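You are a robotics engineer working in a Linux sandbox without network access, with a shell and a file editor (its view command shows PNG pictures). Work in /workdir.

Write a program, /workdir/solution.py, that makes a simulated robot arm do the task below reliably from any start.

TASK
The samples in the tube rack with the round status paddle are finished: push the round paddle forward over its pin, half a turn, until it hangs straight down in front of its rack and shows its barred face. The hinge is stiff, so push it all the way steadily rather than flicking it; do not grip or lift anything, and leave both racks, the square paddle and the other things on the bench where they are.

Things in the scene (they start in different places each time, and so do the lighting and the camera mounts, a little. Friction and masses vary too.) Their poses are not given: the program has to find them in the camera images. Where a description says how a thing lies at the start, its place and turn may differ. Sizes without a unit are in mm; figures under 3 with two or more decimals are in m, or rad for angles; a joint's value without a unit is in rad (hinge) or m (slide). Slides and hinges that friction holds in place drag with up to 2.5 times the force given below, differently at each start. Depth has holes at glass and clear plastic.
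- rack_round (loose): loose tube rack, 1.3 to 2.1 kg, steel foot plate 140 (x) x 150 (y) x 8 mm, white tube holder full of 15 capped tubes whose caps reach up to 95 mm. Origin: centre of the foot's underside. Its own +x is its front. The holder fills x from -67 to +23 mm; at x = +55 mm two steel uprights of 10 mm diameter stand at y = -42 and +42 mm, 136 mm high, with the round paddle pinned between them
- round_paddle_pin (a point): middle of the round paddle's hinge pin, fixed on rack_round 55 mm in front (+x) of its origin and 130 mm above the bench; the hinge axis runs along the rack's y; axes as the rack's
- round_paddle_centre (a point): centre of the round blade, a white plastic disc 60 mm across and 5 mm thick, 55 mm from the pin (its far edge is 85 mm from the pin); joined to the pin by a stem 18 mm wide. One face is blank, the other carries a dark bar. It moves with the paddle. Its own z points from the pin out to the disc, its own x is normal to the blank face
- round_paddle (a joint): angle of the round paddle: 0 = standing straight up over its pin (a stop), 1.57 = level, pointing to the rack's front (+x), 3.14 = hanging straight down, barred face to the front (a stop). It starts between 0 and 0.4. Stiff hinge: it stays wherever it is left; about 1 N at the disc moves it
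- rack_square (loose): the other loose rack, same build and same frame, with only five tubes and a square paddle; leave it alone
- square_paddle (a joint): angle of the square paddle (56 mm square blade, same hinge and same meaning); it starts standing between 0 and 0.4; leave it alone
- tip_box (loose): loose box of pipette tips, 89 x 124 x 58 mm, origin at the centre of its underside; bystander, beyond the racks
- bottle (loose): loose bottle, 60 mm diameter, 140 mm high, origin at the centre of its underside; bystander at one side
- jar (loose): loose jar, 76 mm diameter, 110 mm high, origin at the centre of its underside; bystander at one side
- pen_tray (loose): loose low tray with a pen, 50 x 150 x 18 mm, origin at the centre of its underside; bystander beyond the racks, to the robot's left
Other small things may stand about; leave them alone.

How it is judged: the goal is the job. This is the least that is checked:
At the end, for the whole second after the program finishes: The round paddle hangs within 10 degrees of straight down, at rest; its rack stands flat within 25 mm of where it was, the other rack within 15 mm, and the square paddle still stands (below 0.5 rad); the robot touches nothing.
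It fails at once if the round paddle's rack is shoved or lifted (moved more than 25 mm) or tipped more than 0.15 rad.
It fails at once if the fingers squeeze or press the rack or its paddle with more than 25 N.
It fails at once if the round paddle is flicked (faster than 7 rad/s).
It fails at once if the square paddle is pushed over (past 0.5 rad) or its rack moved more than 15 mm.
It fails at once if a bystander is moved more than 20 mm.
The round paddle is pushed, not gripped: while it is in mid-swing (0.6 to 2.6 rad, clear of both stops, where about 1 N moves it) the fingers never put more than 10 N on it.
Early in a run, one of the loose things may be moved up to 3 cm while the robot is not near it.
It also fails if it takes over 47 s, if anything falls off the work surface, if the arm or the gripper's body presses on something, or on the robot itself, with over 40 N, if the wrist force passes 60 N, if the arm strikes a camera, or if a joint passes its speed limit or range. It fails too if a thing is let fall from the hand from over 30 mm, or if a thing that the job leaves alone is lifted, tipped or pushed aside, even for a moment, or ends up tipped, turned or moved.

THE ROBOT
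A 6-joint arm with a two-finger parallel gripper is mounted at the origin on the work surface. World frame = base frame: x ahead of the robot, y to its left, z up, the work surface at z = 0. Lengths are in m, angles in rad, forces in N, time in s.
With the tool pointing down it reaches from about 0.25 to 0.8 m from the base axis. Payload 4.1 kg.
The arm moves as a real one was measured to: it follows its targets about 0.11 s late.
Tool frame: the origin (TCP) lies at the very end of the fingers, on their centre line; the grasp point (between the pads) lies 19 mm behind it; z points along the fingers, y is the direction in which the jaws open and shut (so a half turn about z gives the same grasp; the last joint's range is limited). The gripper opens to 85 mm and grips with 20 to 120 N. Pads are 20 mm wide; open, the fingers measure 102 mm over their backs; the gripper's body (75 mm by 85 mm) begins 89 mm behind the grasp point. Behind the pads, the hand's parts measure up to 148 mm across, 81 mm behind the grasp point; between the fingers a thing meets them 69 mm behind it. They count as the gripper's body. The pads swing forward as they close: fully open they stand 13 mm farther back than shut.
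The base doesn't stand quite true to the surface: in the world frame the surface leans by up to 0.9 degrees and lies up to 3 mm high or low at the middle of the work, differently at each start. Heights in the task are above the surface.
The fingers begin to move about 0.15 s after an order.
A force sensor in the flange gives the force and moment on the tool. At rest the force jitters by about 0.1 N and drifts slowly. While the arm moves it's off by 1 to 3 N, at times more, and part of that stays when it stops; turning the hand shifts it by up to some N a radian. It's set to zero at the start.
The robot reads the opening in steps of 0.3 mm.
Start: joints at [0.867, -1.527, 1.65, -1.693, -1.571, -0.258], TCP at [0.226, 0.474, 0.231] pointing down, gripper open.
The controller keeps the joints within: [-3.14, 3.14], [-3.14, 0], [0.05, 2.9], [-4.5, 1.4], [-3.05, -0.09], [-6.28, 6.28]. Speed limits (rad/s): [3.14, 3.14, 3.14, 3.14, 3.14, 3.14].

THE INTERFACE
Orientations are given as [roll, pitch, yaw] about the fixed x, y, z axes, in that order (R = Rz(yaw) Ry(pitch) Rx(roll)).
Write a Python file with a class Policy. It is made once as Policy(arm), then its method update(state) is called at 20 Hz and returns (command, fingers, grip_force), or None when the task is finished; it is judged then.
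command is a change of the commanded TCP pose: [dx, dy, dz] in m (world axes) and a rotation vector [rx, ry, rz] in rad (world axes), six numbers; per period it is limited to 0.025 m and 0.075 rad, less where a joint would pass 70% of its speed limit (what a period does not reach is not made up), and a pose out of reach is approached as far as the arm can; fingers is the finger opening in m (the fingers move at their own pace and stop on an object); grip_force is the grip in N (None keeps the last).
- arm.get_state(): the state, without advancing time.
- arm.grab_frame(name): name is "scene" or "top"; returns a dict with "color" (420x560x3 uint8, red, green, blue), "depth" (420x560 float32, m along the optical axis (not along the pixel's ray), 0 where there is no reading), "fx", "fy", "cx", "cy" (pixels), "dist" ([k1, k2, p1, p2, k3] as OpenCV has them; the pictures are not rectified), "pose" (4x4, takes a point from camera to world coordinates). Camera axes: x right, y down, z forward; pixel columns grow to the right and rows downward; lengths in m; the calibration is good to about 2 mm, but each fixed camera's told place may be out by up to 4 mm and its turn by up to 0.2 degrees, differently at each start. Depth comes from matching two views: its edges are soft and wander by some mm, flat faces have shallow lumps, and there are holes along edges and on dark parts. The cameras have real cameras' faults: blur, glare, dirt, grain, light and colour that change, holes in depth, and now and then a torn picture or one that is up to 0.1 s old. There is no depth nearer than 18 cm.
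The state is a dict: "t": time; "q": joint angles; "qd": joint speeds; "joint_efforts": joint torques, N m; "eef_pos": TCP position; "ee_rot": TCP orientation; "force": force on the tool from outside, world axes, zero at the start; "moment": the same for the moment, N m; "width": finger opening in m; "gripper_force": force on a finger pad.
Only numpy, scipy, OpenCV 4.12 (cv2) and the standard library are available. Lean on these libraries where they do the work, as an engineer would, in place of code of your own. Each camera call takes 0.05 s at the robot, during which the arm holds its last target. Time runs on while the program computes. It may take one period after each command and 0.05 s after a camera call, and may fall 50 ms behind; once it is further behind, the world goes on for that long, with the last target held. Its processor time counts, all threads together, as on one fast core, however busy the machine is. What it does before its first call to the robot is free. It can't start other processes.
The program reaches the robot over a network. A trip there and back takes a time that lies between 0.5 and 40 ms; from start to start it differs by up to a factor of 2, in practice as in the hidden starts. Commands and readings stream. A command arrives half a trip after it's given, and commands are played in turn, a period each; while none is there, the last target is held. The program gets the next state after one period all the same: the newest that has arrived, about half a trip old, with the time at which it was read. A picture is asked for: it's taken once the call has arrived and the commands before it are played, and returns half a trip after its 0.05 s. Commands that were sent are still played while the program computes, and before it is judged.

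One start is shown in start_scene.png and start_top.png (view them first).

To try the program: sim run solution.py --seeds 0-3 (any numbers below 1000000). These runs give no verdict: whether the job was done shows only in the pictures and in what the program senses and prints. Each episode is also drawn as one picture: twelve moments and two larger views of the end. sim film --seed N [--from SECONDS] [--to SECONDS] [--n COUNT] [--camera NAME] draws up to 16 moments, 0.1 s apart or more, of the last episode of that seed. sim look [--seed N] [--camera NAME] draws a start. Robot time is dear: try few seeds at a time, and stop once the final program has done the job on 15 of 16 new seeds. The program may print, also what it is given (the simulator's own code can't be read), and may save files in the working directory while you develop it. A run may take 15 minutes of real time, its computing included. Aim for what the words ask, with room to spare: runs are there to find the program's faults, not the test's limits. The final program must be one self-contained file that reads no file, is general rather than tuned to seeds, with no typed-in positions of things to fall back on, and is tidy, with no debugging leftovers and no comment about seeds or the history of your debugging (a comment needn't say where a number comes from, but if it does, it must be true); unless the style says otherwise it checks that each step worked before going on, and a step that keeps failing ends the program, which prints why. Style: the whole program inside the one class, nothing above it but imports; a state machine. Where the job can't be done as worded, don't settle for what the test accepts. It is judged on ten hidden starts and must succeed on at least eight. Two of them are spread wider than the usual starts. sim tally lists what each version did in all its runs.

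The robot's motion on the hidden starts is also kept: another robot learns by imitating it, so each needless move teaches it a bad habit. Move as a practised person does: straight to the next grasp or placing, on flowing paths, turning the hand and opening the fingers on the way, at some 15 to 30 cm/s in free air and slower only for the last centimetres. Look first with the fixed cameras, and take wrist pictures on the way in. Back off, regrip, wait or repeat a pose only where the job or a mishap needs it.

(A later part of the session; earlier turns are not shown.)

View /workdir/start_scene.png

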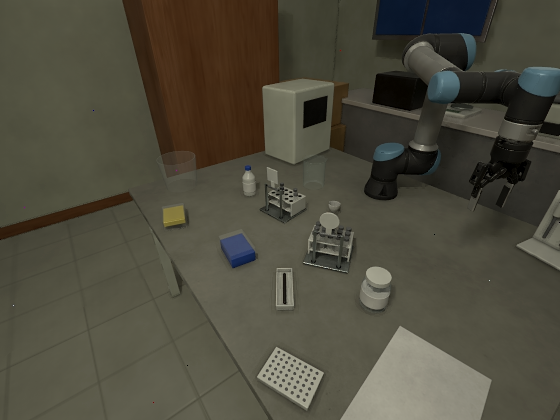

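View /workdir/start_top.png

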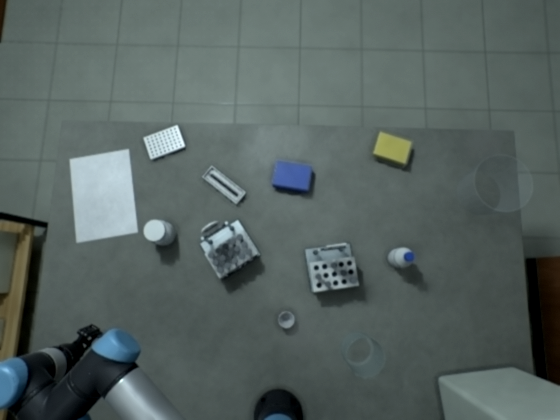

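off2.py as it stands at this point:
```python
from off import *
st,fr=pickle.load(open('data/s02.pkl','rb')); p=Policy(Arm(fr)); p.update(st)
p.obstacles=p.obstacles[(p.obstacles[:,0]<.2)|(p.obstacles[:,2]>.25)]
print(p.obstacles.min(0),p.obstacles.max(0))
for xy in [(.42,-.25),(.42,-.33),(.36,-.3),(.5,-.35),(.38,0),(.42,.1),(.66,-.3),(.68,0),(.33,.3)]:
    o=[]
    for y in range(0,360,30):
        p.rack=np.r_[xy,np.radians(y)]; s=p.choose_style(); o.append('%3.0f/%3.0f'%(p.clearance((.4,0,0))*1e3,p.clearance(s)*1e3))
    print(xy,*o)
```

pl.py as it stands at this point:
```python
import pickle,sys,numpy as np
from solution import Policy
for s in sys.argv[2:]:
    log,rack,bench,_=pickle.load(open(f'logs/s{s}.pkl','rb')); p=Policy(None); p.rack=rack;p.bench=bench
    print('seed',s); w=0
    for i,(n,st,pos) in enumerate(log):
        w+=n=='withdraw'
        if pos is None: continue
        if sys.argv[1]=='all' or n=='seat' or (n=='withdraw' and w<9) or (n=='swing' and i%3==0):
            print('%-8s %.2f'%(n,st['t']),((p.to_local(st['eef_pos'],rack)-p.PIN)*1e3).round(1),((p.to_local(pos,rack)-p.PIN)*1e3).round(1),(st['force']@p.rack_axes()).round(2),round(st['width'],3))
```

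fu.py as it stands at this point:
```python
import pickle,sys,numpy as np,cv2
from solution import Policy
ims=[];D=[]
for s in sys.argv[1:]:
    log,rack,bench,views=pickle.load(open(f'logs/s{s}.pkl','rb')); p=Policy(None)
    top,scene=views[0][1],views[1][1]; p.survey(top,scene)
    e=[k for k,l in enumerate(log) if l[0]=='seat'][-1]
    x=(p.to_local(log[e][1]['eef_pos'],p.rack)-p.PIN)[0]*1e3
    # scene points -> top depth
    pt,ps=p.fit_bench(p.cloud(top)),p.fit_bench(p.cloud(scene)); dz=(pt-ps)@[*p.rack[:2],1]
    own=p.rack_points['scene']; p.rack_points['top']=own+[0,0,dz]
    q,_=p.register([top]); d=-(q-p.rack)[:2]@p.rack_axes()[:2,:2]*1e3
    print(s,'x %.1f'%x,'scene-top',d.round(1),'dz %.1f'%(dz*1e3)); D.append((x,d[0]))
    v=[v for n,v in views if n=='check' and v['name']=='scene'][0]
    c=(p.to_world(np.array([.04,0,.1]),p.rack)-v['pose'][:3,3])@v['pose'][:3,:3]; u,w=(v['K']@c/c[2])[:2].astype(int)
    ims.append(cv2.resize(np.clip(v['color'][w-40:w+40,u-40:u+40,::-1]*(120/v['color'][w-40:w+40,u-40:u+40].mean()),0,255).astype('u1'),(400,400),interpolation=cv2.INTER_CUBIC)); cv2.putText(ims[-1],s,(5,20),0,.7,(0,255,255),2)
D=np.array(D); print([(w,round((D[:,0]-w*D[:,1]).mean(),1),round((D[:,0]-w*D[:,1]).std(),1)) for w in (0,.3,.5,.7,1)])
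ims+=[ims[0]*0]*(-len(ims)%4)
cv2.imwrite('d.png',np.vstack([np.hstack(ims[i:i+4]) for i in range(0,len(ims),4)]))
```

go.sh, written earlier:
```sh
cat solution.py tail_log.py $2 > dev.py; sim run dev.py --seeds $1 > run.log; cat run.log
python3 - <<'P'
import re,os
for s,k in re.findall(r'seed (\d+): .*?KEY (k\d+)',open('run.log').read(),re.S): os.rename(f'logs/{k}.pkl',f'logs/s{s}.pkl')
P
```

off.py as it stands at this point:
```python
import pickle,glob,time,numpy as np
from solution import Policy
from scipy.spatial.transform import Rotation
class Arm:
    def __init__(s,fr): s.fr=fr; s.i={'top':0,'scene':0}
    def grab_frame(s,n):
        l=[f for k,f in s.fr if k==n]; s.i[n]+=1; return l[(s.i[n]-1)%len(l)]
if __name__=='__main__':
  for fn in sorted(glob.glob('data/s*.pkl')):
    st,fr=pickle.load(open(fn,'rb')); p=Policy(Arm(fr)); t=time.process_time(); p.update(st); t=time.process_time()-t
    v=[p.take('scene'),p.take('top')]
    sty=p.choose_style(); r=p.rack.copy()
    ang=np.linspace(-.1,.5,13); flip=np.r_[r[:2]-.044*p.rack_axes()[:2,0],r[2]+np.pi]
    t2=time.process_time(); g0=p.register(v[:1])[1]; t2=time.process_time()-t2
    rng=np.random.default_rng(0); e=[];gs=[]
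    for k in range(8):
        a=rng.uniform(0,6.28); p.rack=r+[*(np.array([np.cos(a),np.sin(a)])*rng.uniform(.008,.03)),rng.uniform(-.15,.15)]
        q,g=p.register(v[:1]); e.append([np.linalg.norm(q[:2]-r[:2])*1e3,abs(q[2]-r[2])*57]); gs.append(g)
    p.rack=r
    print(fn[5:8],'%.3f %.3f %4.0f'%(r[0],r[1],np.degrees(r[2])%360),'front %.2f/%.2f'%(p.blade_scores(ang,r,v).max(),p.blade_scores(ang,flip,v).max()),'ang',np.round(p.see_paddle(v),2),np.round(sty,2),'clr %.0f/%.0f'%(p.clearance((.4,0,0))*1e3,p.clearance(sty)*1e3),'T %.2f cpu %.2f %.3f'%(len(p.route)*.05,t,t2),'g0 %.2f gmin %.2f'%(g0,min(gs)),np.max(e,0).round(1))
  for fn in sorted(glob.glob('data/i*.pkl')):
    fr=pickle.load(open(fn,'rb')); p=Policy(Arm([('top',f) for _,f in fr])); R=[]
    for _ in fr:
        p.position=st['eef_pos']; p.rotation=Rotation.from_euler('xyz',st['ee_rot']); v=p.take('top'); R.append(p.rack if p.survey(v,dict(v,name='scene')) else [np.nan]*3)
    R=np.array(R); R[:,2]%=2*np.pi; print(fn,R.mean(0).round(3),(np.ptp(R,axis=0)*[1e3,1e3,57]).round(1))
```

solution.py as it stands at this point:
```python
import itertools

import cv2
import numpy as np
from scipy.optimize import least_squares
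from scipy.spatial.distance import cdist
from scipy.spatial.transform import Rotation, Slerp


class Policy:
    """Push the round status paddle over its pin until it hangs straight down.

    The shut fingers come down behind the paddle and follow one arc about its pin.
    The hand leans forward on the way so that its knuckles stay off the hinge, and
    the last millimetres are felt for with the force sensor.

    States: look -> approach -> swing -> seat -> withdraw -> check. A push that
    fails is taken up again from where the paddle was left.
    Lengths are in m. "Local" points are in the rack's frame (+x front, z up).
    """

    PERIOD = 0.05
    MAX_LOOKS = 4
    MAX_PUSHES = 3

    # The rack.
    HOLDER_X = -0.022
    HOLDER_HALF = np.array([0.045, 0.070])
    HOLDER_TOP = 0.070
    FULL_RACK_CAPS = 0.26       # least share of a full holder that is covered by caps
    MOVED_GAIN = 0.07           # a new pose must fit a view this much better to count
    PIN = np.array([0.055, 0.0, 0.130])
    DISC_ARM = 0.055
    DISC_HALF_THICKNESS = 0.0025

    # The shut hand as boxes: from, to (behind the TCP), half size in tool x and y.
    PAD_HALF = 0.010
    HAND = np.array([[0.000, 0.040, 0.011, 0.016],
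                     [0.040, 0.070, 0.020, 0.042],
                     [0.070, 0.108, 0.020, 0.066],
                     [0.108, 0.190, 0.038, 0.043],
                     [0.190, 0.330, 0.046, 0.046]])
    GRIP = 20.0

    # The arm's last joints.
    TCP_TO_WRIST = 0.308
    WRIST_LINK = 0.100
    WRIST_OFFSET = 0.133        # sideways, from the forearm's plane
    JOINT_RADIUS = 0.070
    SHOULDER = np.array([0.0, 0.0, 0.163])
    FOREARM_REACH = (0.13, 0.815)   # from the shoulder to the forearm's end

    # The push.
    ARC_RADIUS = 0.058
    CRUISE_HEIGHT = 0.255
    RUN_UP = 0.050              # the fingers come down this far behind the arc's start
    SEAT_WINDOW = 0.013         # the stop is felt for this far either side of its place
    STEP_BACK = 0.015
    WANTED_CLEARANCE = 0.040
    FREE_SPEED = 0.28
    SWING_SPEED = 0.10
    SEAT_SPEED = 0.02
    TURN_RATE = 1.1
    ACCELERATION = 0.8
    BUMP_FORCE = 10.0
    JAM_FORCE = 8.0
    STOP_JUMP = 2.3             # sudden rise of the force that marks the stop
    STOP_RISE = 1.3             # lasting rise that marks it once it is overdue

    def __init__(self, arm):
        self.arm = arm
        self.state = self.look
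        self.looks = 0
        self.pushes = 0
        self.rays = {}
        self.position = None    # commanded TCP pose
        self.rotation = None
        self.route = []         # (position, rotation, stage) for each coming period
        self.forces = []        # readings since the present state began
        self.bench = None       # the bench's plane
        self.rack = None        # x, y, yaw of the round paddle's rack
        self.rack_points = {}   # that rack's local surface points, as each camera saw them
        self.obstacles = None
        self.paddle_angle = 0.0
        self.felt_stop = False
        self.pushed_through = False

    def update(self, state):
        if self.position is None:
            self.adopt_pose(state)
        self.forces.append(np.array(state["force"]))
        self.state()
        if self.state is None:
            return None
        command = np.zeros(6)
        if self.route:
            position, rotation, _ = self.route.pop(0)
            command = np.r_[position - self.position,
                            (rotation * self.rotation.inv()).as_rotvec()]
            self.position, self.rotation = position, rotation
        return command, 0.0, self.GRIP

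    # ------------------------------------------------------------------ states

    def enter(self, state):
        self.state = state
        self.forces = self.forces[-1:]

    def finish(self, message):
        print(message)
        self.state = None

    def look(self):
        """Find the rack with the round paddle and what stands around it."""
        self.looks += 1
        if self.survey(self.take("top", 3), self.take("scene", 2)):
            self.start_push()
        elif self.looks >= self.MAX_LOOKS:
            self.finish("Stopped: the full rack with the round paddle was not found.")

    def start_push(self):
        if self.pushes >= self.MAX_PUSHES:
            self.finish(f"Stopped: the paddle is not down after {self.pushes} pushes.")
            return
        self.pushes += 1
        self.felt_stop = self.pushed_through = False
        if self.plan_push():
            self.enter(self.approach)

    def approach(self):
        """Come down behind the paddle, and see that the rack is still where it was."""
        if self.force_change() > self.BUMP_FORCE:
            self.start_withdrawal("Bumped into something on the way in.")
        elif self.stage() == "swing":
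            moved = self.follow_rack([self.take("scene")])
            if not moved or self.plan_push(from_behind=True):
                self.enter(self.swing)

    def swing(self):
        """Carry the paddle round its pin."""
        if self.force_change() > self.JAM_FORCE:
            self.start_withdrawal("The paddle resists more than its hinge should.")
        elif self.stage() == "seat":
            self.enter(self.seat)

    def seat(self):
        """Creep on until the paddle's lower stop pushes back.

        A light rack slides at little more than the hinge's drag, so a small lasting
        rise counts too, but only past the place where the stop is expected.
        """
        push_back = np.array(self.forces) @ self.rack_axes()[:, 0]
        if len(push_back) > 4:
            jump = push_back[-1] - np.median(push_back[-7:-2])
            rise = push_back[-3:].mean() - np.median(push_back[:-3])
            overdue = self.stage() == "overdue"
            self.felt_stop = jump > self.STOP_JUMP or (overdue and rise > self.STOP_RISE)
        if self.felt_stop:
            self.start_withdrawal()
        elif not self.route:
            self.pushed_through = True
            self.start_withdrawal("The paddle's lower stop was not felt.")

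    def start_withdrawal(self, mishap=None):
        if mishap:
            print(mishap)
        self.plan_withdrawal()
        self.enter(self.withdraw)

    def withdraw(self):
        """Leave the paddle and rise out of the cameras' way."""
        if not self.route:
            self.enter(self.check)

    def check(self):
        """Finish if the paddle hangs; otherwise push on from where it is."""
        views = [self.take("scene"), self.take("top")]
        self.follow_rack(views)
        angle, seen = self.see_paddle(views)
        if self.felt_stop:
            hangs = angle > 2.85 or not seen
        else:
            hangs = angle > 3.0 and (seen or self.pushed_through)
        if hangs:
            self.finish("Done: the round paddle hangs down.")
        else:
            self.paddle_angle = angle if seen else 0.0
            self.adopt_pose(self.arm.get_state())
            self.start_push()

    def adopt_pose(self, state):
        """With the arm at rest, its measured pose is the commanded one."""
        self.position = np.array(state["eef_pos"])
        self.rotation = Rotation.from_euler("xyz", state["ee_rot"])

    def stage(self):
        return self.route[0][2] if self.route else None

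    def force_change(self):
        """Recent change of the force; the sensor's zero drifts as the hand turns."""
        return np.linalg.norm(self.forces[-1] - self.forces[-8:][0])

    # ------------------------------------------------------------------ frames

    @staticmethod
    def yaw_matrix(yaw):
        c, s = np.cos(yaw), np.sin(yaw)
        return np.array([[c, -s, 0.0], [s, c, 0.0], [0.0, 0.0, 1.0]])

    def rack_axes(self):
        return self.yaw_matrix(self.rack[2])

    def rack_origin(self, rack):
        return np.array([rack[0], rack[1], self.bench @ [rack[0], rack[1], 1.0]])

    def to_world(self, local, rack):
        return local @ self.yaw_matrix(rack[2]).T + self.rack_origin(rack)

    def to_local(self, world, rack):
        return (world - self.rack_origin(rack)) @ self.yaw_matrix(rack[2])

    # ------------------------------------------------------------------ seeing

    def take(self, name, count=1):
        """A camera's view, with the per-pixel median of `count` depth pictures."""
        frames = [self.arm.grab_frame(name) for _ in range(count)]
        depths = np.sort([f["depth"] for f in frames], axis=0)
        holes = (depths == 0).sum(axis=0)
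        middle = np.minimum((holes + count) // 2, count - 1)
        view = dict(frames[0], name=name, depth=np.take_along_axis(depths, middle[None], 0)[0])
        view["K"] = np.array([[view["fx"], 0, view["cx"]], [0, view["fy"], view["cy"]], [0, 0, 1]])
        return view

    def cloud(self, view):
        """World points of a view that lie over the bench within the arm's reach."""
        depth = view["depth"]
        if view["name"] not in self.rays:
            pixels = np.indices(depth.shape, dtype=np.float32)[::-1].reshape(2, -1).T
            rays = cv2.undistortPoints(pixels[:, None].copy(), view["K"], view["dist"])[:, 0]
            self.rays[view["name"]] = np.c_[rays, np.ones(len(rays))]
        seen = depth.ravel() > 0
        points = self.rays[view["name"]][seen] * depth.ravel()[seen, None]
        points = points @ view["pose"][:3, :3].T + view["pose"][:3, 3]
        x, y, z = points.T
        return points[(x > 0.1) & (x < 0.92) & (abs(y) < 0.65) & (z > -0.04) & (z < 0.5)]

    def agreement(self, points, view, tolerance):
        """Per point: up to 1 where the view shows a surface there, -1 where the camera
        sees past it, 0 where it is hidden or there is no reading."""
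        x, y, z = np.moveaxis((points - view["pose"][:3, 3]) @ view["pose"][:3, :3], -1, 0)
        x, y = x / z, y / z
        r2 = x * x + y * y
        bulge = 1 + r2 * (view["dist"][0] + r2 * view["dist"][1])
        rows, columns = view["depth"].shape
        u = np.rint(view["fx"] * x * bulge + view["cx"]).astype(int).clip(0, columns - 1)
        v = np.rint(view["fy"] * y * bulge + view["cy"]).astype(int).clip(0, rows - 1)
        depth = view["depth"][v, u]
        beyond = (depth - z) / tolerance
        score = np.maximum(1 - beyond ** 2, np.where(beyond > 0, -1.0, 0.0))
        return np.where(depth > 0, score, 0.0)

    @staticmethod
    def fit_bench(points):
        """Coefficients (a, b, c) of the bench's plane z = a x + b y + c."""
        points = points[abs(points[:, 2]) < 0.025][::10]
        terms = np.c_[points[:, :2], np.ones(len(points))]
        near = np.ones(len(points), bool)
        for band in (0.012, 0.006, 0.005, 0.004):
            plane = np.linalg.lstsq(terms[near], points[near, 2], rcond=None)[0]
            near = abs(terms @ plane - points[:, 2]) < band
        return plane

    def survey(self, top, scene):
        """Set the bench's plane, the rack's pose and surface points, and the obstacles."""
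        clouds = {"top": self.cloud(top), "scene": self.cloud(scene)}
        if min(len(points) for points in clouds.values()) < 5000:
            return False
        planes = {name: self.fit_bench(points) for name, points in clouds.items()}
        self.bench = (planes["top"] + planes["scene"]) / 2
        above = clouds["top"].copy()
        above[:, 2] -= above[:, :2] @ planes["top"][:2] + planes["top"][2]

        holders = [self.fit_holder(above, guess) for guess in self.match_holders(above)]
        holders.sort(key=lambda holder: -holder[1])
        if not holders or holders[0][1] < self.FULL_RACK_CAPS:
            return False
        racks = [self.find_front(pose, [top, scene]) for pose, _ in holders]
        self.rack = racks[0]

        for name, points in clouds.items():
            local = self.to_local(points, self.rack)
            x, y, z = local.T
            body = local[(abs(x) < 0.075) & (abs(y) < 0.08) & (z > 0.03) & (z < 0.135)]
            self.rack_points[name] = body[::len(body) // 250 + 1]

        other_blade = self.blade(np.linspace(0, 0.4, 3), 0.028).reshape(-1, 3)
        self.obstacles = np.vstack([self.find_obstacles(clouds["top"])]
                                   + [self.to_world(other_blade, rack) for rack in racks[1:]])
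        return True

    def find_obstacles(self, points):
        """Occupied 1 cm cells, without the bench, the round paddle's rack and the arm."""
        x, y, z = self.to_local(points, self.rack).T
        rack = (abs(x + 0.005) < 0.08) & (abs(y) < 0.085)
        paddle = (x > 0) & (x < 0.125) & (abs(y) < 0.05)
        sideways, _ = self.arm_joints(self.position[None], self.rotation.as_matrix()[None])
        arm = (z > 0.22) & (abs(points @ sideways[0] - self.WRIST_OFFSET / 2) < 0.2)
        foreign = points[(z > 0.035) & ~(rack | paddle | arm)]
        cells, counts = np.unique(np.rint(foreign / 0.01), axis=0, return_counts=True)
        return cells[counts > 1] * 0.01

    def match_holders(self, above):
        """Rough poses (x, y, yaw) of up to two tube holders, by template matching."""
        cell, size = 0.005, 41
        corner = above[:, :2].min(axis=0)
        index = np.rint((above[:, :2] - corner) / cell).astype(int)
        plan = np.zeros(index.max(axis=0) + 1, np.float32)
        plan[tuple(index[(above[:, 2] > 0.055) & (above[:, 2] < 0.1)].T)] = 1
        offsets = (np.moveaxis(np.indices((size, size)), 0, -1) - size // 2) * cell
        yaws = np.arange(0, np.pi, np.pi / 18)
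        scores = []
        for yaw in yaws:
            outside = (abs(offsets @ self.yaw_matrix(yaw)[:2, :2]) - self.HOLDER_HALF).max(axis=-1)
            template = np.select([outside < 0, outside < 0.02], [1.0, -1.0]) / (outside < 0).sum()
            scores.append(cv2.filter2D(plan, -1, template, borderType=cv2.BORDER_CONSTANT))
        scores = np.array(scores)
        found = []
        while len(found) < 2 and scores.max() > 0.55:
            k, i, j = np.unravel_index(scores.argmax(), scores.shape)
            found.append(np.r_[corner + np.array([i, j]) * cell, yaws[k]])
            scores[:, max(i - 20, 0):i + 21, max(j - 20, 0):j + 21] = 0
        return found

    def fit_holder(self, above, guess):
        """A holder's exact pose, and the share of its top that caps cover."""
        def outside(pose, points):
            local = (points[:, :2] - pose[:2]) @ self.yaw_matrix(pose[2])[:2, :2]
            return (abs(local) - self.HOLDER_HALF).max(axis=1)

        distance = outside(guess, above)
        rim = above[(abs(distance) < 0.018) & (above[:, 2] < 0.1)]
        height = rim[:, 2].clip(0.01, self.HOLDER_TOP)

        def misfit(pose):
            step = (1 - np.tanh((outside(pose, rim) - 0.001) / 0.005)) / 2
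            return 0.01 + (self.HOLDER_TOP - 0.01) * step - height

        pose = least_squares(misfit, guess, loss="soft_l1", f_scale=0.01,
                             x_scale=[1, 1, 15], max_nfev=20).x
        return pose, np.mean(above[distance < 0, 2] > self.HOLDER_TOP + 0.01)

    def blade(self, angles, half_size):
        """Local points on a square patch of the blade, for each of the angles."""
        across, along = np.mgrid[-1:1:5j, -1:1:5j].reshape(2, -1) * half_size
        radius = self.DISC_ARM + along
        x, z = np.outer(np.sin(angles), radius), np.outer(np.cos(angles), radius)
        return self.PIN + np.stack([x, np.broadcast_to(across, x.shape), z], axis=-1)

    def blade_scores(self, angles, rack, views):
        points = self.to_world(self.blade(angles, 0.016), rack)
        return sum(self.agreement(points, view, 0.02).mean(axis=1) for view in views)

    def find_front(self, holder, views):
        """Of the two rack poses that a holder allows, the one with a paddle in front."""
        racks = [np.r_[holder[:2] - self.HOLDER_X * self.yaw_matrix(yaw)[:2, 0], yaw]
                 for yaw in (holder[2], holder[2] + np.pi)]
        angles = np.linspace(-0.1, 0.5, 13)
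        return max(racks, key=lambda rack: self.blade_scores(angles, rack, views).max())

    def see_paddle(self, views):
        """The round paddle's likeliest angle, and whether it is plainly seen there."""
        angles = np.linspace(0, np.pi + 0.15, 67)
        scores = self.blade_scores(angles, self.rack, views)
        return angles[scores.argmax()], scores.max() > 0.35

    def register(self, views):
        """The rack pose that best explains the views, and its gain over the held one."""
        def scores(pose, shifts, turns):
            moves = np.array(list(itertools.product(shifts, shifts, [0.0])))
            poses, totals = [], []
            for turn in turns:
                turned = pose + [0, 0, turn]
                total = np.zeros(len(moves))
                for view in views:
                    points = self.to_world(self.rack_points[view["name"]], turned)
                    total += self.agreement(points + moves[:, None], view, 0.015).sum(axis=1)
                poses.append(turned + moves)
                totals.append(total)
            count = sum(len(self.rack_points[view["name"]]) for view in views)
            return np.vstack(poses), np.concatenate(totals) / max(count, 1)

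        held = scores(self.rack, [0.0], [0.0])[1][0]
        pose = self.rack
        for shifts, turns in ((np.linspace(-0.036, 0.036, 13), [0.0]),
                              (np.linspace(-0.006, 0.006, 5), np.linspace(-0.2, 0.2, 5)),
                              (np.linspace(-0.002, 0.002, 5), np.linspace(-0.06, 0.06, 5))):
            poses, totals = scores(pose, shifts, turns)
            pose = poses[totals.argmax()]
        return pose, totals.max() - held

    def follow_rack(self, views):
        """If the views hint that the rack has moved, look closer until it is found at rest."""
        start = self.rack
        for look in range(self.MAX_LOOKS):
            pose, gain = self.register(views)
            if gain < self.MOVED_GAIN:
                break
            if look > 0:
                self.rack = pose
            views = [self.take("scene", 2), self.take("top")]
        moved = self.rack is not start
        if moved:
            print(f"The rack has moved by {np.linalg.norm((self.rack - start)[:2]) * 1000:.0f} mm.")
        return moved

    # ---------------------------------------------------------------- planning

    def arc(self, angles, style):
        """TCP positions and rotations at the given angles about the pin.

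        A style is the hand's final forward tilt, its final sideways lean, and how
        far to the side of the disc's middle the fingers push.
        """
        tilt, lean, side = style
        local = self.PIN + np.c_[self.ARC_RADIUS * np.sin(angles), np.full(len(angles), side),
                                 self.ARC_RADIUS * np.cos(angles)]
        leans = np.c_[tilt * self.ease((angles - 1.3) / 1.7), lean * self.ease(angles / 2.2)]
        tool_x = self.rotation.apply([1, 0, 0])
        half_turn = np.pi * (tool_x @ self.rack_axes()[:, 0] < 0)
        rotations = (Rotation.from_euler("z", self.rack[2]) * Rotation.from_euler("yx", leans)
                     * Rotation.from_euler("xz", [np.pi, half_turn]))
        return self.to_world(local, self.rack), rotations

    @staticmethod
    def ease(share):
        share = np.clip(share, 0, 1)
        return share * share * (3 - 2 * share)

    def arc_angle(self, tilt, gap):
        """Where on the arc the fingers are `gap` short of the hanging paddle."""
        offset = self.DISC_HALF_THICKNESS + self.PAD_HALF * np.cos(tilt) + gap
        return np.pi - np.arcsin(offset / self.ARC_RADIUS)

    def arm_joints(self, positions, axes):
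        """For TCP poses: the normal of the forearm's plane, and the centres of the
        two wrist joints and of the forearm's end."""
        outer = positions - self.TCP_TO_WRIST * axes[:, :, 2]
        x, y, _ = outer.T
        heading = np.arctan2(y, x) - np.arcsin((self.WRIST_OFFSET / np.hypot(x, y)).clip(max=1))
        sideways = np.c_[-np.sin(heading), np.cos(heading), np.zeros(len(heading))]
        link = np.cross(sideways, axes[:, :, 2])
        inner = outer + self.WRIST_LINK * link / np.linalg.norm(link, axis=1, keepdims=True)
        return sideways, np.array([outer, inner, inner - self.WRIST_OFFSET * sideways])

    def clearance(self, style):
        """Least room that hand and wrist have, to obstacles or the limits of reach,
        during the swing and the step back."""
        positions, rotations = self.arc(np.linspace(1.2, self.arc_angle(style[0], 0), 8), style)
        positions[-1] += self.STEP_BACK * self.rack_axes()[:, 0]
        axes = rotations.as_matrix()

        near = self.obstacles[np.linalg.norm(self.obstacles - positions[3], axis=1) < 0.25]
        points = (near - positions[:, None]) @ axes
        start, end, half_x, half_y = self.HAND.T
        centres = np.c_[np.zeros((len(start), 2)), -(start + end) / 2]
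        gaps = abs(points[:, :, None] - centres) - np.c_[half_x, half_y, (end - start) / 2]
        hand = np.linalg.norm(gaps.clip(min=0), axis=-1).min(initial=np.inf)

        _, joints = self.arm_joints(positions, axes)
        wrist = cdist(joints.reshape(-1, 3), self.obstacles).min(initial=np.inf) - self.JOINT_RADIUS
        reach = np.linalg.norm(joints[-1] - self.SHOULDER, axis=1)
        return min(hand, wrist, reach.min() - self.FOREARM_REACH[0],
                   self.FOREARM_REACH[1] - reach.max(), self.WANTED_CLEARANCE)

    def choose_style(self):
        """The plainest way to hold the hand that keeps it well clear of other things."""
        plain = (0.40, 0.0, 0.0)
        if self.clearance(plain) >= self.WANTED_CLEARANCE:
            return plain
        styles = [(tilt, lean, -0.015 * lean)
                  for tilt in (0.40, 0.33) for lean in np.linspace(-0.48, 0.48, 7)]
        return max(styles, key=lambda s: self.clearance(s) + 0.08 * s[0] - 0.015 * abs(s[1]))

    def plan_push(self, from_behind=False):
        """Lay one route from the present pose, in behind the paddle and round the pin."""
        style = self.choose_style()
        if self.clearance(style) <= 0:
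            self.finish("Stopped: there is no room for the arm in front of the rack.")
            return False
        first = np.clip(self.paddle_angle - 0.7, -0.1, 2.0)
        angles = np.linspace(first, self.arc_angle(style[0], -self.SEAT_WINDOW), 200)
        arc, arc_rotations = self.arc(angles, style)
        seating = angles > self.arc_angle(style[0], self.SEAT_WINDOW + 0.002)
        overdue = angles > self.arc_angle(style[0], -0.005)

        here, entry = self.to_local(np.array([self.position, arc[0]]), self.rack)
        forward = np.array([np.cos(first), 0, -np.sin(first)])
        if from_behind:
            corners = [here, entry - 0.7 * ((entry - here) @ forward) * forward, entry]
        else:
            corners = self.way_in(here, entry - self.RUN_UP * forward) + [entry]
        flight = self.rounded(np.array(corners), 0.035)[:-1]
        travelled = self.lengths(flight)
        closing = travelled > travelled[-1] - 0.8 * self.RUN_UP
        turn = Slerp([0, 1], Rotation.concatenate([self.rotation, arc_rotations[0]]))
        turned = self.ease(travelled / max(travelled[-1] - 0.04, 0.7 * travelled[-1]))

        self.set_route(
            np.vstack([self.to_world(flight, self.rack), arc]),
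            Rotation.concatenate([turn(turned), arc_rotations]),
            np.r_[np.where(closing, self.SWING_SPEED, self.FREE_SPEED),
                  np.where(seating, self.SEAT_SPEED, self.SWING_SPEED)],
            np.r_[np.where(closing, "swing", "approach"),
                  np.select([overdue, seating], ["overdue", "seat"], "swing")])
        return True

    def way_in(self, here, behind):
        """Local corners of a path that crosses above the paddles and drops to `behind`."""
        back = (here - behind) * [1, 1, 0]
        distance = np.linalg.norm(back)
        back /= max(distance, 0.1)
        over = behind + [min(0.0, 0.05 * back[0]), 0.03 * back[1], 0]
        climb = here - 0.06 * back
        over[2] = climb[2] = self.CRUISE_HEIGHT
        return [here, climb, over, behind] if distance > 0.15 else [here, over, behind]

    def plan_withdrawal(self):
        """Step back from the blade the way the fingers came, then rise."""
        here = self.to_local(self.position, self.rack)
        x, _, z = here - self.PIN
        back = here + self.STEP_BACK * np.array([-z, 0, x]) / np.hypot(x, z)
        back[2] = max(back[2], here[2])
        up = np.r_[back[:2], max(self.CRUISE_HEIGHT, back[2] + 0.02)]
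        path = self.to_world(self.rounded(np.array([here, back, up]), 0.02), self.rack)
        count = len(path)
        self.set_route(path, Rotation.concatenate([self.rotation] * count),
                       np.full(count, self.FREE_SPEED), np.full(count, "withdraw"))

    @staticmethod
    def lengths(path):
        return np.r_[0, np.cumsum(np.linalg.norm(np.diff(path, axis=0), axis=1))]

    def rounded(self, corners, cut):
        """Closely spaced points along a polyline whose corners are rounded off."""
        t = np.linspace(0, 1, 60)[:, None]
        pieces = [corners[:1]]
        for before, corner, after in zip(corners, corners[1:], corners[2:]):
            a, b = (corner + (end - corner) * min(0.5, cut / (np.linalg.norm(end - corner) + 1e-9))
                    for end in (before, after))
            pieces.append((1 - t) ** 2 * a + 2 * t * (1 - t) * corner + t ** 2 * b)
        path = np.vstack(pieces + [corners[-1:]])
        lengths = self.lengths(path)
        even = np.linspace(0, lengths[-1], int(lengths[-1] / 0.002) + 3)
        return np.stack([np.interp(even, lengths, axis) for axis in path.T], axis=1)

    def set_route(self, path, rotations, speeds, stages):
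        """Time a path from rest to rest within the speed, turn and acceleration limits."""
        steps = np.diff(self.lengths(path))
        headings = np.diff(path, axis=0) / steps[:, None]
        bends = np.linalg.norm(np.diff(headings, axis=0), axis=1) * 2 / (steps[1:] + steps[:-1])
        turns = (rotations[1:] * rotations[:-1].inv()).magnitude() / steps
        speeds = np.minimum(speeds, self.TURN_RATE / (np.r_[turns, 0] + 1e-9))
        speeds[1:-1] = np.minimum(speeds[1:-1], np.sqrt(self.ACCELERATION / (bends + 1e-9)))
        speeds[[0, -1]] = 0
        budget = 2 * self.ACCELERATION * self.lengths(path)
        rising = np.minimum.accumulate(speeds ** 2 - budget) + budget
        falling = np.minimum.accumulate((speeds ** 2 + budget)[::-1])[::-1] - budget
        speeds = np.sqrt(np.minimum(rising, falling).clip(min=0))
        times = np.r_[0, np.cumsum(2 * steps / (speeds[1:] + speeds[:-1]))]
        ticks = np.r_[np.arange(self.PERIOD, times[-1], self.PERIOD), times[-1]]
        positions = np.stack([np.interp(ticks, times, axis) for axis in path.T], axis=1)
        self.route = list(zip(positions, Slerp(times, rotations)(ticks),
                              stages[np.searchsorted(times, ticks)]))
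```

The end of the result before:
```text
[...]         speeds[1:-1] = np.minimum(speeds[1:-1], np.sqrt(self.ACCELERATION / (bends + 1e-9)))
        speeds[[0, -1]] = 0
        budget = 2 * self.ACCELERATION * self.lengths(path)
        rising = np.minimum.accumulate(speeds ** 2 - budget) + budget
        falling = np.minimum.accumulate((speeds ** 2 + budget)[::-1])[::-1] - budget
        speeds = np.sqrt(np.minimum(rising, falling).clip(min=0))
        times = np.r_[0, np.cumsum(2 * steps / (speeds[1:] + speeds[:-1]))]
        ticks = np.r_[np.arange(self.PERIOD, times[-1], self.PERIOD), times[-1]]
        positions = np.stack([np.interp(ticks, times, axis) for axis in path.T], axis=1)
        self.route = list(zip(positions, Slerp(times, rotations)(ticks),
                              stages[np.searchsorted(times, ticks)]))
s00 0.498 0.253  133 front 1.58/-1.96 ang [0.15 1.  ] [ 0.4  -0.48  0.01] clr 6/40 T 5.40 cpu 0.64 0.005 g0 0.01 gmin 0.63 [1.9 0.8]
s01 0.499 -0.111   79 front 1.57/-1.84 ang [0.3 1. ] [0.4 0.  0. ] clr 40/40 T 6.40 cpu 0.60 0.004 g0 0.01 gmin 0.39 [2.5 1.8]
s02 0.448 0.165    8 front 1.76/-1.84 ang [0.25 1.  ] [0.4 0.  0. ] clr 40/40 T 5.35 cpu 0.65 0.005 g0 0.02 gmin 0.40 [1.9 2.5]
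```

```bash
cd /workdir; python3 - <<'E'
s=open('solution.py').read()
def rep(a,b):
    global s
    assert s.count(a)==1,a
    s=s.replace(a,b)
rep('''        if self.survey(self.take("top", 3), self.take("scene", 2)):
            self.start_push()
''','''        top, scene, top_again = self.take("top", 3), self.take("scene", 2), self.take("top")
        if self.survey(top, scene) and self.register([top_again])[1] < 2 * self.MOVED_GAIN:
            self.start_push()
''')
rep("was not found.","was not found at rest.")
rep('''"""Find the rack with the round paddle and what stands around it."""''','''"""Find the round paddle's rack (the full one) and what stands around it."""''')
rep('''        return max(styles, key=lambda s: self.clearance(s) + 0.08 * s[0] - 0.015 * abs(s[1]))
''','''
        def merit(style):
            departure = 2 * (plain[0] - style[0]) + 0.35 * abs(style[1])
            return self.clearance(style) * (1 - departure)

        return max(styles, key=merit)
''')
rep('''            self.finish("Done: the round paddle hangs down.")''','''            self.finish(f"Done: the round paddle hangs down (stop felt: {self.felt_stop}, "
                        f"{'seen' if seen else 'barely visible'} at {angle:.2f} rad).")''')
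rep('''"""World points of a view that lie over the bench within the arm's reach."""''','''"""World points of a view that lie on or above the bench."""''')
open('solution.py','w').write(s)
E
export OMP_NUM_THREADS=1 OPENBLAS_NUM_THREADS=1
python3 off.py | head -20 | cut -c1-110 | grep -v '\[0.4 0.  0. \]'; python3 off2.py | tail -9
python3 - <<'E'
from off import *
for fn in sorted(glob.glob('data/i*.pkl')):
    fr=pickle.load(open(fn,'rb')); p=Policy(Arm([('top',f) for _,f in fr])); st=pickle.load(open('data/s00.pkl','rb'))[0]; p.adopt_pose(st)
    v=p.take('top',3); p.survey(v,dict(v,name='scene')); print(fn,max(p.register([p.take('top')])[1] for _ in range(24)).round(3))
E
sim run solution.py --seeds 100-107
```

```text
s00 0.498 0.253  133 front 1.53/-1.96 ang [0.15 1.  ] [ 0.4  -0.48  0.01] clr 6/40 T 5.40 cpu 0.23 0.005 g0 0.
s07 0.549 -0.114   75 front 1.69/-1.84 ang [0.15 1.  ] [ 0.4   0.48 -0.01] clr 4/25 T 6.45 cpu 0.26 0.004 g0 0
s08 0.428 0.117  321 front 0.70/-1.72 ang [0.1 1. ] [ 0.4  -0.16  0.  ] clr 33/40 T 5.45 cpu 0.25 0.005 g0 0.0
(0.42, -0.25)  40/ 40  40/ 40  40/ 40  40/ 40  40/ 40  40/ 40  40/ 40  40/ 40  40/ 40  40/ 40  40/ 40  40/ 40
(0.42, -0.33)  40/ 40  40/ 40  40/ 40  40/ 40  40/ 40  40/ 40  40/ 40  40/ 40 -17/ 40  40/ 40  40/ 40  40/ 40
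(0.36, -0.3)  40/ 40  40/ 40  40/ 40  40/ 40  40/ 40  40/ 40  40/ 40  40/ 40   5/ 40   8/ 40  40/ 40  40/ 40
(0.5, -0.35)  40/ 40  40/ 40  40/ 40  40/ 40  40/ 40  40/ 40  40/ 40  29/ 40  30/ 40  40/ 40  40/ 40  40/ 40
(0.38, 0)  40/ 40  40/ 40  40/ 40  40/ 40  40/ 40  40/ 40  35/ 40  40/ 40  40/ 40  40/ 40  40/ 40  40/ 40
(0.42, 0.1)  40/ 40  40/ 40  40/ 40  40/ 40  40/ 40  40/ 40  40/ 40  40/ 40  40/ 40  40/ 40  40/ 40  40/ 40
(0.66, -0.3) -24/ 40  35/ 40  40/ 40  40/ 40  40/ 40  40/ 40  40/ 40  40/ 40  40/ 40  40/ 40 -10/ 40 -39/-15
(0.68, 0)   3/ 24  26/ 40  40/ 40  40/ 40  40/ 40  40/ 40  40/ 40  40/ 40  40/ 40  40/ 40  40/ 40  24/ 40
(0.33, 0.3)  40/ 40  40/ 40  40/ 40  40/ 40  40/ 40  40/ 40  40/ 40  40/ 40  40/ 40  40/ 40  40/ 40  40/ 40
data/i12871.pkl 0.006
data/i18639.pkl 0.013
data/i47000.pkl 0.018
data/i62980.pkl 0.001
data/i71943.pkl 0.017
data/i93740.pkl 0.006
data/i95266.pkl 0.002
data/i99573.pkl 0.006
seed 100: ran (8.17 s, 0.14 s of it while the program computed)
  peaks (forces smoothed over 0.04 s; joint_speed as a share of its limit): {'wrist_N': 7.19, 'joint_speed': 0.28}
  printed:
    Done: the round paddle hangs down (stop felt: True, seen at 3.19 rad).
seed 101: ran (9.02 s, 0.13 s of it while the program computed)
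  peaks (forces smoothed over 0.04 s; joint_speed as a share of its limit): {'wrist_N': 6.4, 'joint_speed': 0.48}
  printed:
    Done: the round paddle hangs down (stop felt: True, barely visible at 3.14 rad).
seed 102: ran (7.98 s, 0.15 s of it while the program computed)
  peaks (forces smoothed over 0.04 s; joint_speed as a share of its limit): {'wrist_N': 6.94, 'joint_speed': 0.36}
  printed:
    Done: the round paddle hangs down (stop felt: True, seen at 3.04 rad).
seed 103: ran (9.5 s, 0.15 s of it while the program computed)
  peaks (forces smoothed over 0.04 s; joint_speed as a share of its limit): {'wrist_N': 5.0, 'joint_speed': 0.26}
  printed:
    Done: the round paddle hangs down (stop felt: True, seen at 3.29 rad).
seed 104: ran (8.35 s, 0.13 s of it while the program computed)
  peaks (forces smoothed over 0.04 s; joint_speed as a share of its limit): {'wrist_N': 7.44, 'joint_speed': 0.4}
  printed:
    Done: the round paddle hangs down (stop felt: True, seen at 3.19 rad).
seed 105: ran (8.72 s, 0.16 s of it while the program computed)
  peaks (forces smoothed over 0.04 s; joint_speed as a share of its limit): {'wrist_N': 3.05, 'joint_speed': 0.22}
  printed:
    The paddle's lower stop was not felt.
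    Done: the round paddle hangs down (stop felt: False, seen at 3.29 rad).
seed 106: ran (9.22 s, 0.16 s of it while the program computed)
  peaks (forces smoothed over 0.04 s; joint_speed as a share of its limit): {'wrist_N': 10.62, 'joint_speed': 0.3}
  printed:
    Done: the round paddle hangs down (stop felt: True, seen at 3.09 rad).
seed 107: ran (8.5 s, 0.12 s of it while the program computed)
  peaks (forces smoothed over 0.04 s; joint_speed as a share of its limit): {'wrist_N': 5.47, 'joint_speed': 0.22}
  printed:
    Done: the round paddle hangs down (stop felt: True, seen at 3.09 rad).
seed 100 drawn, picture: /workdir/pics/film_50_100.png
seed 101 drawn, picture: /workdir/pics/film_50_101.png
seed 102 drawn, picture: /workdir/pics/film_50_102.png
seed 103 drawn, picture: /workdir/pics/film_50_103.png
seed 104 drawn, picture: /workdir/pics/film_50_104.png
seed 105 drawn, picture: /workdir/pics/film_50_105.png
seed 106 drawn, picture: /workdir/pics/film_50_106.png
seed 107 drawn, picture: /workdir/pics/film_50_107.png
8 run
```

```bash
cd /workdir; bash go.sh 105; python3 pl.py s 105; python3 - <<'E'
import pickle,numpy as np,cv2
log,rack,bench,views=pickle.load(open('logs/s105.pkl','rb'))
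o=[]
for cam in('scene','top'):
    v=[v for n,v in views if v['name']==cam]; r=[]
    for w in (v[0],v[-1]):
        c=(np.r_[rack[:2],.08]-w['pose'][:3,3])@w['pose'][:3,:3]; u,y=(w['K']@c/c[2])[:2].astype(int)
        a=w['color'][y-50:y+50,u-50:u+50,::-1].astype('f4'); r.append(cv2.resize(a*120/a.mean(),(500,500),interpolation=cv2.INTER_CUBIC))
    r.append(np.dstack([r[0][...,1],r[0][...,1],r[1][...,1]])); o.append(np.hstack(r))
cv2.imwrite('d.png',np.vstack(o).clip(0,255).astype('u1'))
E
```

View /workdir/d.png

```text
seed 105: ran (8.72 s, 0.16 s of it while the program computed)
  peaks (forces smoothed over 0.04 s; joint_speed as a share of its limit): {'wrist_N': 3.05, 'joint_speed': 0.22}
  printed:
    reg look 1 [1. 1. 0.] 0.0
    style (0.4, 0.0, 0.0) 0.04
    reg approach 1 [1. 2. 0.] 0.01
    The paddle's lower stop was not felt.
    reg check 2 [1. 1. 0.] 0.01
    angle (np.float64(3.291592653589793), np.True_) [-0.8 -0.8 -0.6 -0.5 -0.8 -1.  -1.  -1.  -1.  -1.  -0.5  0.9]
    Done: the round paddle hangs down (stop felt: False, seen at 3.29 rad).
    KEY k21393 rack [0.539 0.186 0.916] felt False
seed 105 drawn, picture: /workdir/pics/film_51_105.png
1 run
seed 105
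swing    2.66 [-47.1   2.8  60.2] [-37.9   0.3  55.3] [-1.04 -0.73  0.35] 0.0
swing    2.81 [-34.2   0.4  55.6] [-23.  -0.  56.] [-1.08 -1.06 -0.25] 0.0
swing    2.96 [-19.4  -0.   56.4] [-8.1 -0.  57.5] [-2.24 -1.13 -1.9 ] 0.0
swing    3.11 [-4.7 -0.  57.5] [ 6.9 -0.  57.6] [-2.6  -1.06 -1.9 ] 0.0
swing    3.26 [10.3 -0.1 56.7] [21.4  0.  53.9] [-2.21 -0.97 -0.25] 0.0
swing    3.41 [24.5 -0.1 52.1] [34.5  0.  46.6] [-2.07 -0.5   0.34] 0.0
swing    3.56 [37.  -0.1 44.1] [45.3 -0.  36.3] [-1.49 -0.61  1.76] 0.0
swing    3.71 [47.1 -0.1 33.2] [53.  -0.  23.5] [-1.15 -0.92  0.66] 0.0
swing    3.86 [54.  -0.1 20. ] [57.3 -0.   9.1] [-0.92 -1.04  1.96] -0.0
swing    4.01 [57.2 -0.1  5.5] [57.7 -0.  -5.8] [-0.95 -0.45  1.9 ] -0.0
swing    4.16 [56.9 -0.  -9.2] [ 54.3   0.  -20.4] [ 1.17 -1.42  2.53] 0.0
swing    4.31 [ 52.8  -0.  -23.5] [ 47.3   0.  -33.6] [ 3.98 -0.56  1.22] -0.0
swing    4.46 [ 45.1   0.  -36.3] [ 37.1  -0.  -44.6] [ 3.8  -1.49  0.22] -0.0
seat     4.61 [ 34.5   0.1 -46.7] [ 26.8  -0.  -51.4] [ 5.46 -1.21 -1.61] 0.0
seat     4.66 [ 31.1   0.1 -49.1] [ 25.7  -0.  -52. ] [ 5.38 -0.88 -1.39] 0.0
seat     4.71 [ 28.6   0.1 -50.8] [ 24.8  -0.  -52.4] [ 4.28 -1.28 -2.03] 0.0
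seat     4.76 [ 26.9   0.1 -51.8] [ 23.9  -0.  -52.8] [ 4.79 -1.53 -1.67] 0.0
seat     4.81 [ 25.6   0.1 -52.3] [ 23.   -0.  -53.2] [ 4.95 -1.06 -1.62] 0.0
seat     4.86 [ 24.6   0.1 -52.8] [ 22.1   0.  -53.6] [ 4.29 -1.06 -2.41] 0.0
seat     4.91 [ 23.6   0.1 -53.2] [ 21.2   0.  -54. ] [ 4.68 -0.82 -2.23] 0.0
seat     4.96 [ 22.6   0.1 -53.6] [ 20.2   0.  -54.4] [ 4.96 -1.08 -2.89] 0.0
seat     5.01 [ 21.7   0.  -53.9] [ 19.3  -0.  -54.7] [ 5.14 -1.02 -2.84] 0.0
seat     5.06 [ 20.7   0.  -54.3] [ 18.3   0.  -55. ] [ 5.29 -1.11 -2.4 ] 0.0
seat     5.11 [ 19.8   0.  -54.6] [ 17.4   0.  -55.3] [ 5.62 -0.93 -2.47] 0.0
seat     5.16 [ 18.9   0.  -55. ] [ 16.4   0.  -55.6] [ 5.12 -1.22 -2.06] 0.0
seat     5.21 [ 17.9   0.  -55.3] [ 15.5  -0.  -55.9] [ 4.4 -1.1 -1.9] 0.0
seat     5.26 [ 17.    0.  -55.6] [ 14.5   0.  -56.2] [ 4.66 -1.38 -2.05] 0.0
seat     5.31 [ 16.    0.  -55.9] [ 13.5  -0.  -56.4] [ 4.71 -1.17 -1.99] 0.0
seat     5.36 [ 15.    0.  -56.1] [ 12.6  -0.  -56.6] [ 4.26 -1.42 -2.57] 0.0
seat     5.41 [ 14.1   0.  -56.4] [ 11.6  -0.  -56.8] [ 4.32 -0.72 -2.6 ] 0.0
seat     5.46 [ 13.1   0.  -56.6] [ 10.6  -0.  -57. ] [ 4.36 -0.63 -2.7 ] 0.0
seat     5.51 [ 12.1   0.  -56.8] [  9.6  -0.  -57.2] [ 4.76 -0.59 -2.85] 0.0
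seat     5.56 [ 11.1   0.1 -57.1] [  8.6   0.  -57.4] [ 4.77 -0.57 -2.93] 0.0
seat     5.61 [ 10.1   0.1 -57.3] [  7.6  -0.  -57.5] [ 5.22 -0.64 -3.02] 0.0
seat     5.66 [  9.1   0.1 -57.4] [  6.6   0.  -57.6] [ 5.23 -0.28 -3.27] 0.0
seat     5.71 [  8.2   0.1 -57.6] [  5.6   0.  -57.7] [ 5.29 -0.71 -3.21] 0.0
seat     5.76 [  7.2   0.1 -57.7] [  4.7  -0.  -57.8] [ 4.83 -1.08 -3.54] 0.0
seat     5.81 [  6.2   0.1 -57.8] [  3.7  -0.  -57.9] [ 4.75 -0.72 -3.48] 0.0
seat     5.86 [  5.2   0.1 -57.9] [  2.7  -0.  -57.9] [ 5.12 -1.8  -3.48] 0.0
seat     5.91 [  4.2   0.1 -58. ] [  1.7  -0.  -58. ] [ 4.69 -0.88 -3.48] 0.0
seat     5.96 [  3.2   0.1 -58. ] [  0.7  -0.  -58. ] [ 4.88 -0.45 -3.77] 0.0
seat     6.01 [  2.2   0.1 -58.1] [ -0.3  -0.  -58. ] [ 4.2  -0.68 -4.45] 0.0
seat     6.06 [  1.2   0.1 -58.1] [ -0.8  -0.  -58. ] [ 4.92 -0.45 -3.72] 0.0
seat     6.11 [  0.3   0.  -58.1] [ -1.3  -0.  -58. ] [ 4.8  -0.97 -3.88] 0.0
withdraw 6.16 [ -0.3   0.1 -58.1] [  0.1  -0.  -58. ] [ 4.91 -1.08 -3.49] 0.0
withdraw 6.21 [ -0.3   0.1 -58.1] [  2.7  -0.  -58. ] [ 3.81 -0.94 -3.14] 0.0
withdraw 6.26 [  0.6   0.1 -58. ] [  6.9  -0.  -57.9] [ 1.24 -1.25 -1.44] 0.0
withdraw 6.31 [  2.9  -0.  -57.9] [  9.9  -0.  -56.3] [ 1.02 -0.79 -2.53] 0.0
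withdraw 6.36 [  5.9  -0.  -57.4] [ 12.1  -0.  -52.3] [ 1.48 -0.85 -2.2 ] 0.0
withdraw 6.41 [  8.7   0.1 -55.7] [ 13.3  -0.  -45.9] [ 2.48 -0.87 -2.78] 0.0
withdraw 6.46 [ 10.8   0.1 -52.2] [ 13.7  -0.  -37.3] [ 1.63 -0.65 -2.27] 0.0
withdraw 6.51 [ 12.3   0.1 -46.5] [ 13.7  -0.  -26.8] [ 1.8  -0.73 -3.59] 0.0
```

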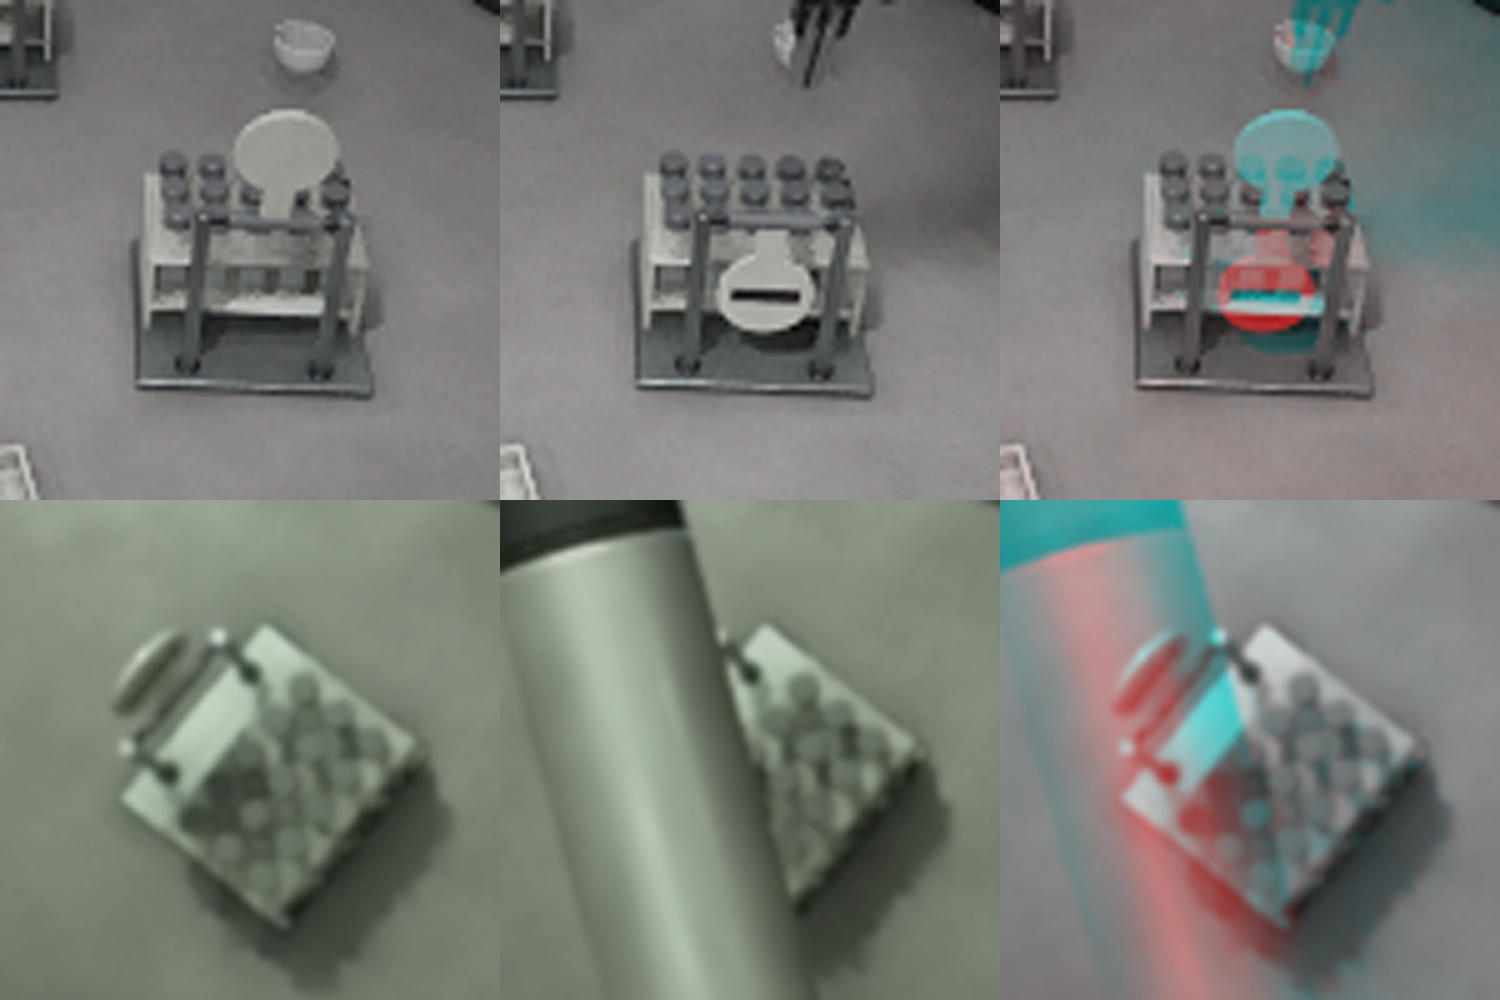

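```bash
cd /workdir; cat > fu.py <<'E'
import pickle,sys,numpy as np,cv2
from solution import Policy
D=[]
for s in sys.argv[1:]:
    log,rack,bench,views=pickle.load(open(f'logs/s{s}.pkl','rb')); p=Policy(None); p.adopt_pose(log[0][1])
    top,scene=views[0][1],views[1][1]; p.survey(top,scene)
    e=[k for k,l in enumerate(log) if l[0]=='seat'][-1]
    x=(p.to_local(log[e][1]['eef_pos'],p.rack)-p.PIN)[0]*1e3
    pt,ps=p.fit_bench(p.cloud(top)),p.fit_bench(p.cloud(scene)); dz=(pt-ps)@[*p.rack[:2],1]
    own=p.rack_points['scene']; p.rack_points['top']=own+[0,0,dz]
    q,_=p.register([top]); d=-(q-p.rack)[:2]@p.rack_axes()[:2,:2]*1e3
    # paddle in the scene camera at the end, tilt of the planes
    v=[v for n,v in views if n=='check' and v['name']=='scene'][-1]
    ax=p.rack_axes()[:2,0]
    ray=(p.rack[:2]-top['pose'][:2,3])@ax/1.2
    print(s,'yaw %3.0f'%(np.degrees(p.rack[2])%360),p.rack[:2].round(2),'x %.1f'%x,'scene-top',d.round(1),'zt %.1f zs %.1f'%(pt@[*p.rack[:2],1]*1e3,ps@[*p.rack[:2],1]*1e3),'dtilt %.1f'%((pt-ps)[:2]@ax*1250),'ray %.2f'%ray); D.append((x,d[0],(pt-ps)[:2]@ax*1250,*ax,ray))
D=np.array(D); print([(w,round((D[:,0]-w*D[:,1]).mean(),1),round((D[:,0]-w*D[:,1]).std(),1)) for w in (0,.3,.5,.7,1)]); print(np.corrcoef(D.T)[0].round(2))
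E
python3 fu.py 0 1 2 4 5 7 8 9 10 12 13 15 19 105
```

```text
0 yaw 133 [0.5  0.25] x 10.5 scene-top [3.9 8.7] zt 6.4 zs 5.7 dtilt -4.7 ray 0.11
1 yaw  79 [ 0.5  -0.11] x 7.4 scene-top [-1.8 -6.5] zt -8.0 zs -4.3 dtilt 0.7 ray -0.08
2 yaw   8 [0.45 0.17] x 3.8 scene-top [-1.1  6.2] zt 2.3 zs -4.0 dtilt 1.7 ray 0.06
4 yaw 327 [0.52 0.22] x 12.5 scene-top [1.1 1.9] zt -1.0 zs 3.9 dtilt 2.0 ray -0.02
5 yaw  66 [ 0.46 -0.25] x 12.1 scene-top [-0.2 -4.5] zt -4.8 zs -2.4 dtilt 2.3 ray -0.17
7 yaw  74 [ 0.55 -0.11] x 12.4 scene-top [ 3.2 -0.1] zt -0.8 zs 0.1 dtilt -1.0 ray -0.03
8 yaw 321 [0.43 0.12] x 11.4 scene-top [0.8 0.6] zt 3.7 zs -3.3 dtilt -3.7 ray -0.05
9 yaw 218 [ 0.58 -0.22] x 15.6 scene-top [-1.3 -6.6] zt -2.9 zs -2.5 dtilt 4.6 ray -0.00
10 yaw  27 [0.47 0.12] x 9.0 scene-top [1.4 2.7] zt 6.1 zs -0.6 dtilt -4.8 ray 0.07
12 yaw 202 [ 0.54 -0.27] x 13.5 scene-top [-0.5  1.3] zt 0.4 zs -1.3 dtilt 0.5 ray -0.02
13 yaw 342 [ 0.44 -0.08] x 9.7 scene-top [-3.5  1. ] zt 1.6 zs -1.1 dtilt -1.2 ray 0.02
15 yaw 300 [0.46 0.2 ] x 16.0 scene-top [ 0.8 -2.7] zt -2.9 zs -6.7 dtilt -0.1 ray -0.12
19 yaw  97 [ 0.52 -0.17] x 9.7 scene-top [-0.8  2.1] zt -4.9 zs -1.4 dtilt 0.5 ray -0.14
105 yaw  53 [0.54 0.19] x 0.3 scene-top [-10.6   0.7] zt -1.2 zs 8.6 dtilt 4.9 ray 0.19
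[(0, np.float64(10.3), np.float64(4.1)), (0.3, np.float64(10.5), np.float64(3.5)), (0.5, np.float64(10.6), np.float64(3.3)), (0.7, np.float64(10.7), np.float64(3.1)), (1, np.float64(10.9), np.float64(3.2))]
[ 1.    0.65 -0.17 -0.41 -0.51 -0.59]
```

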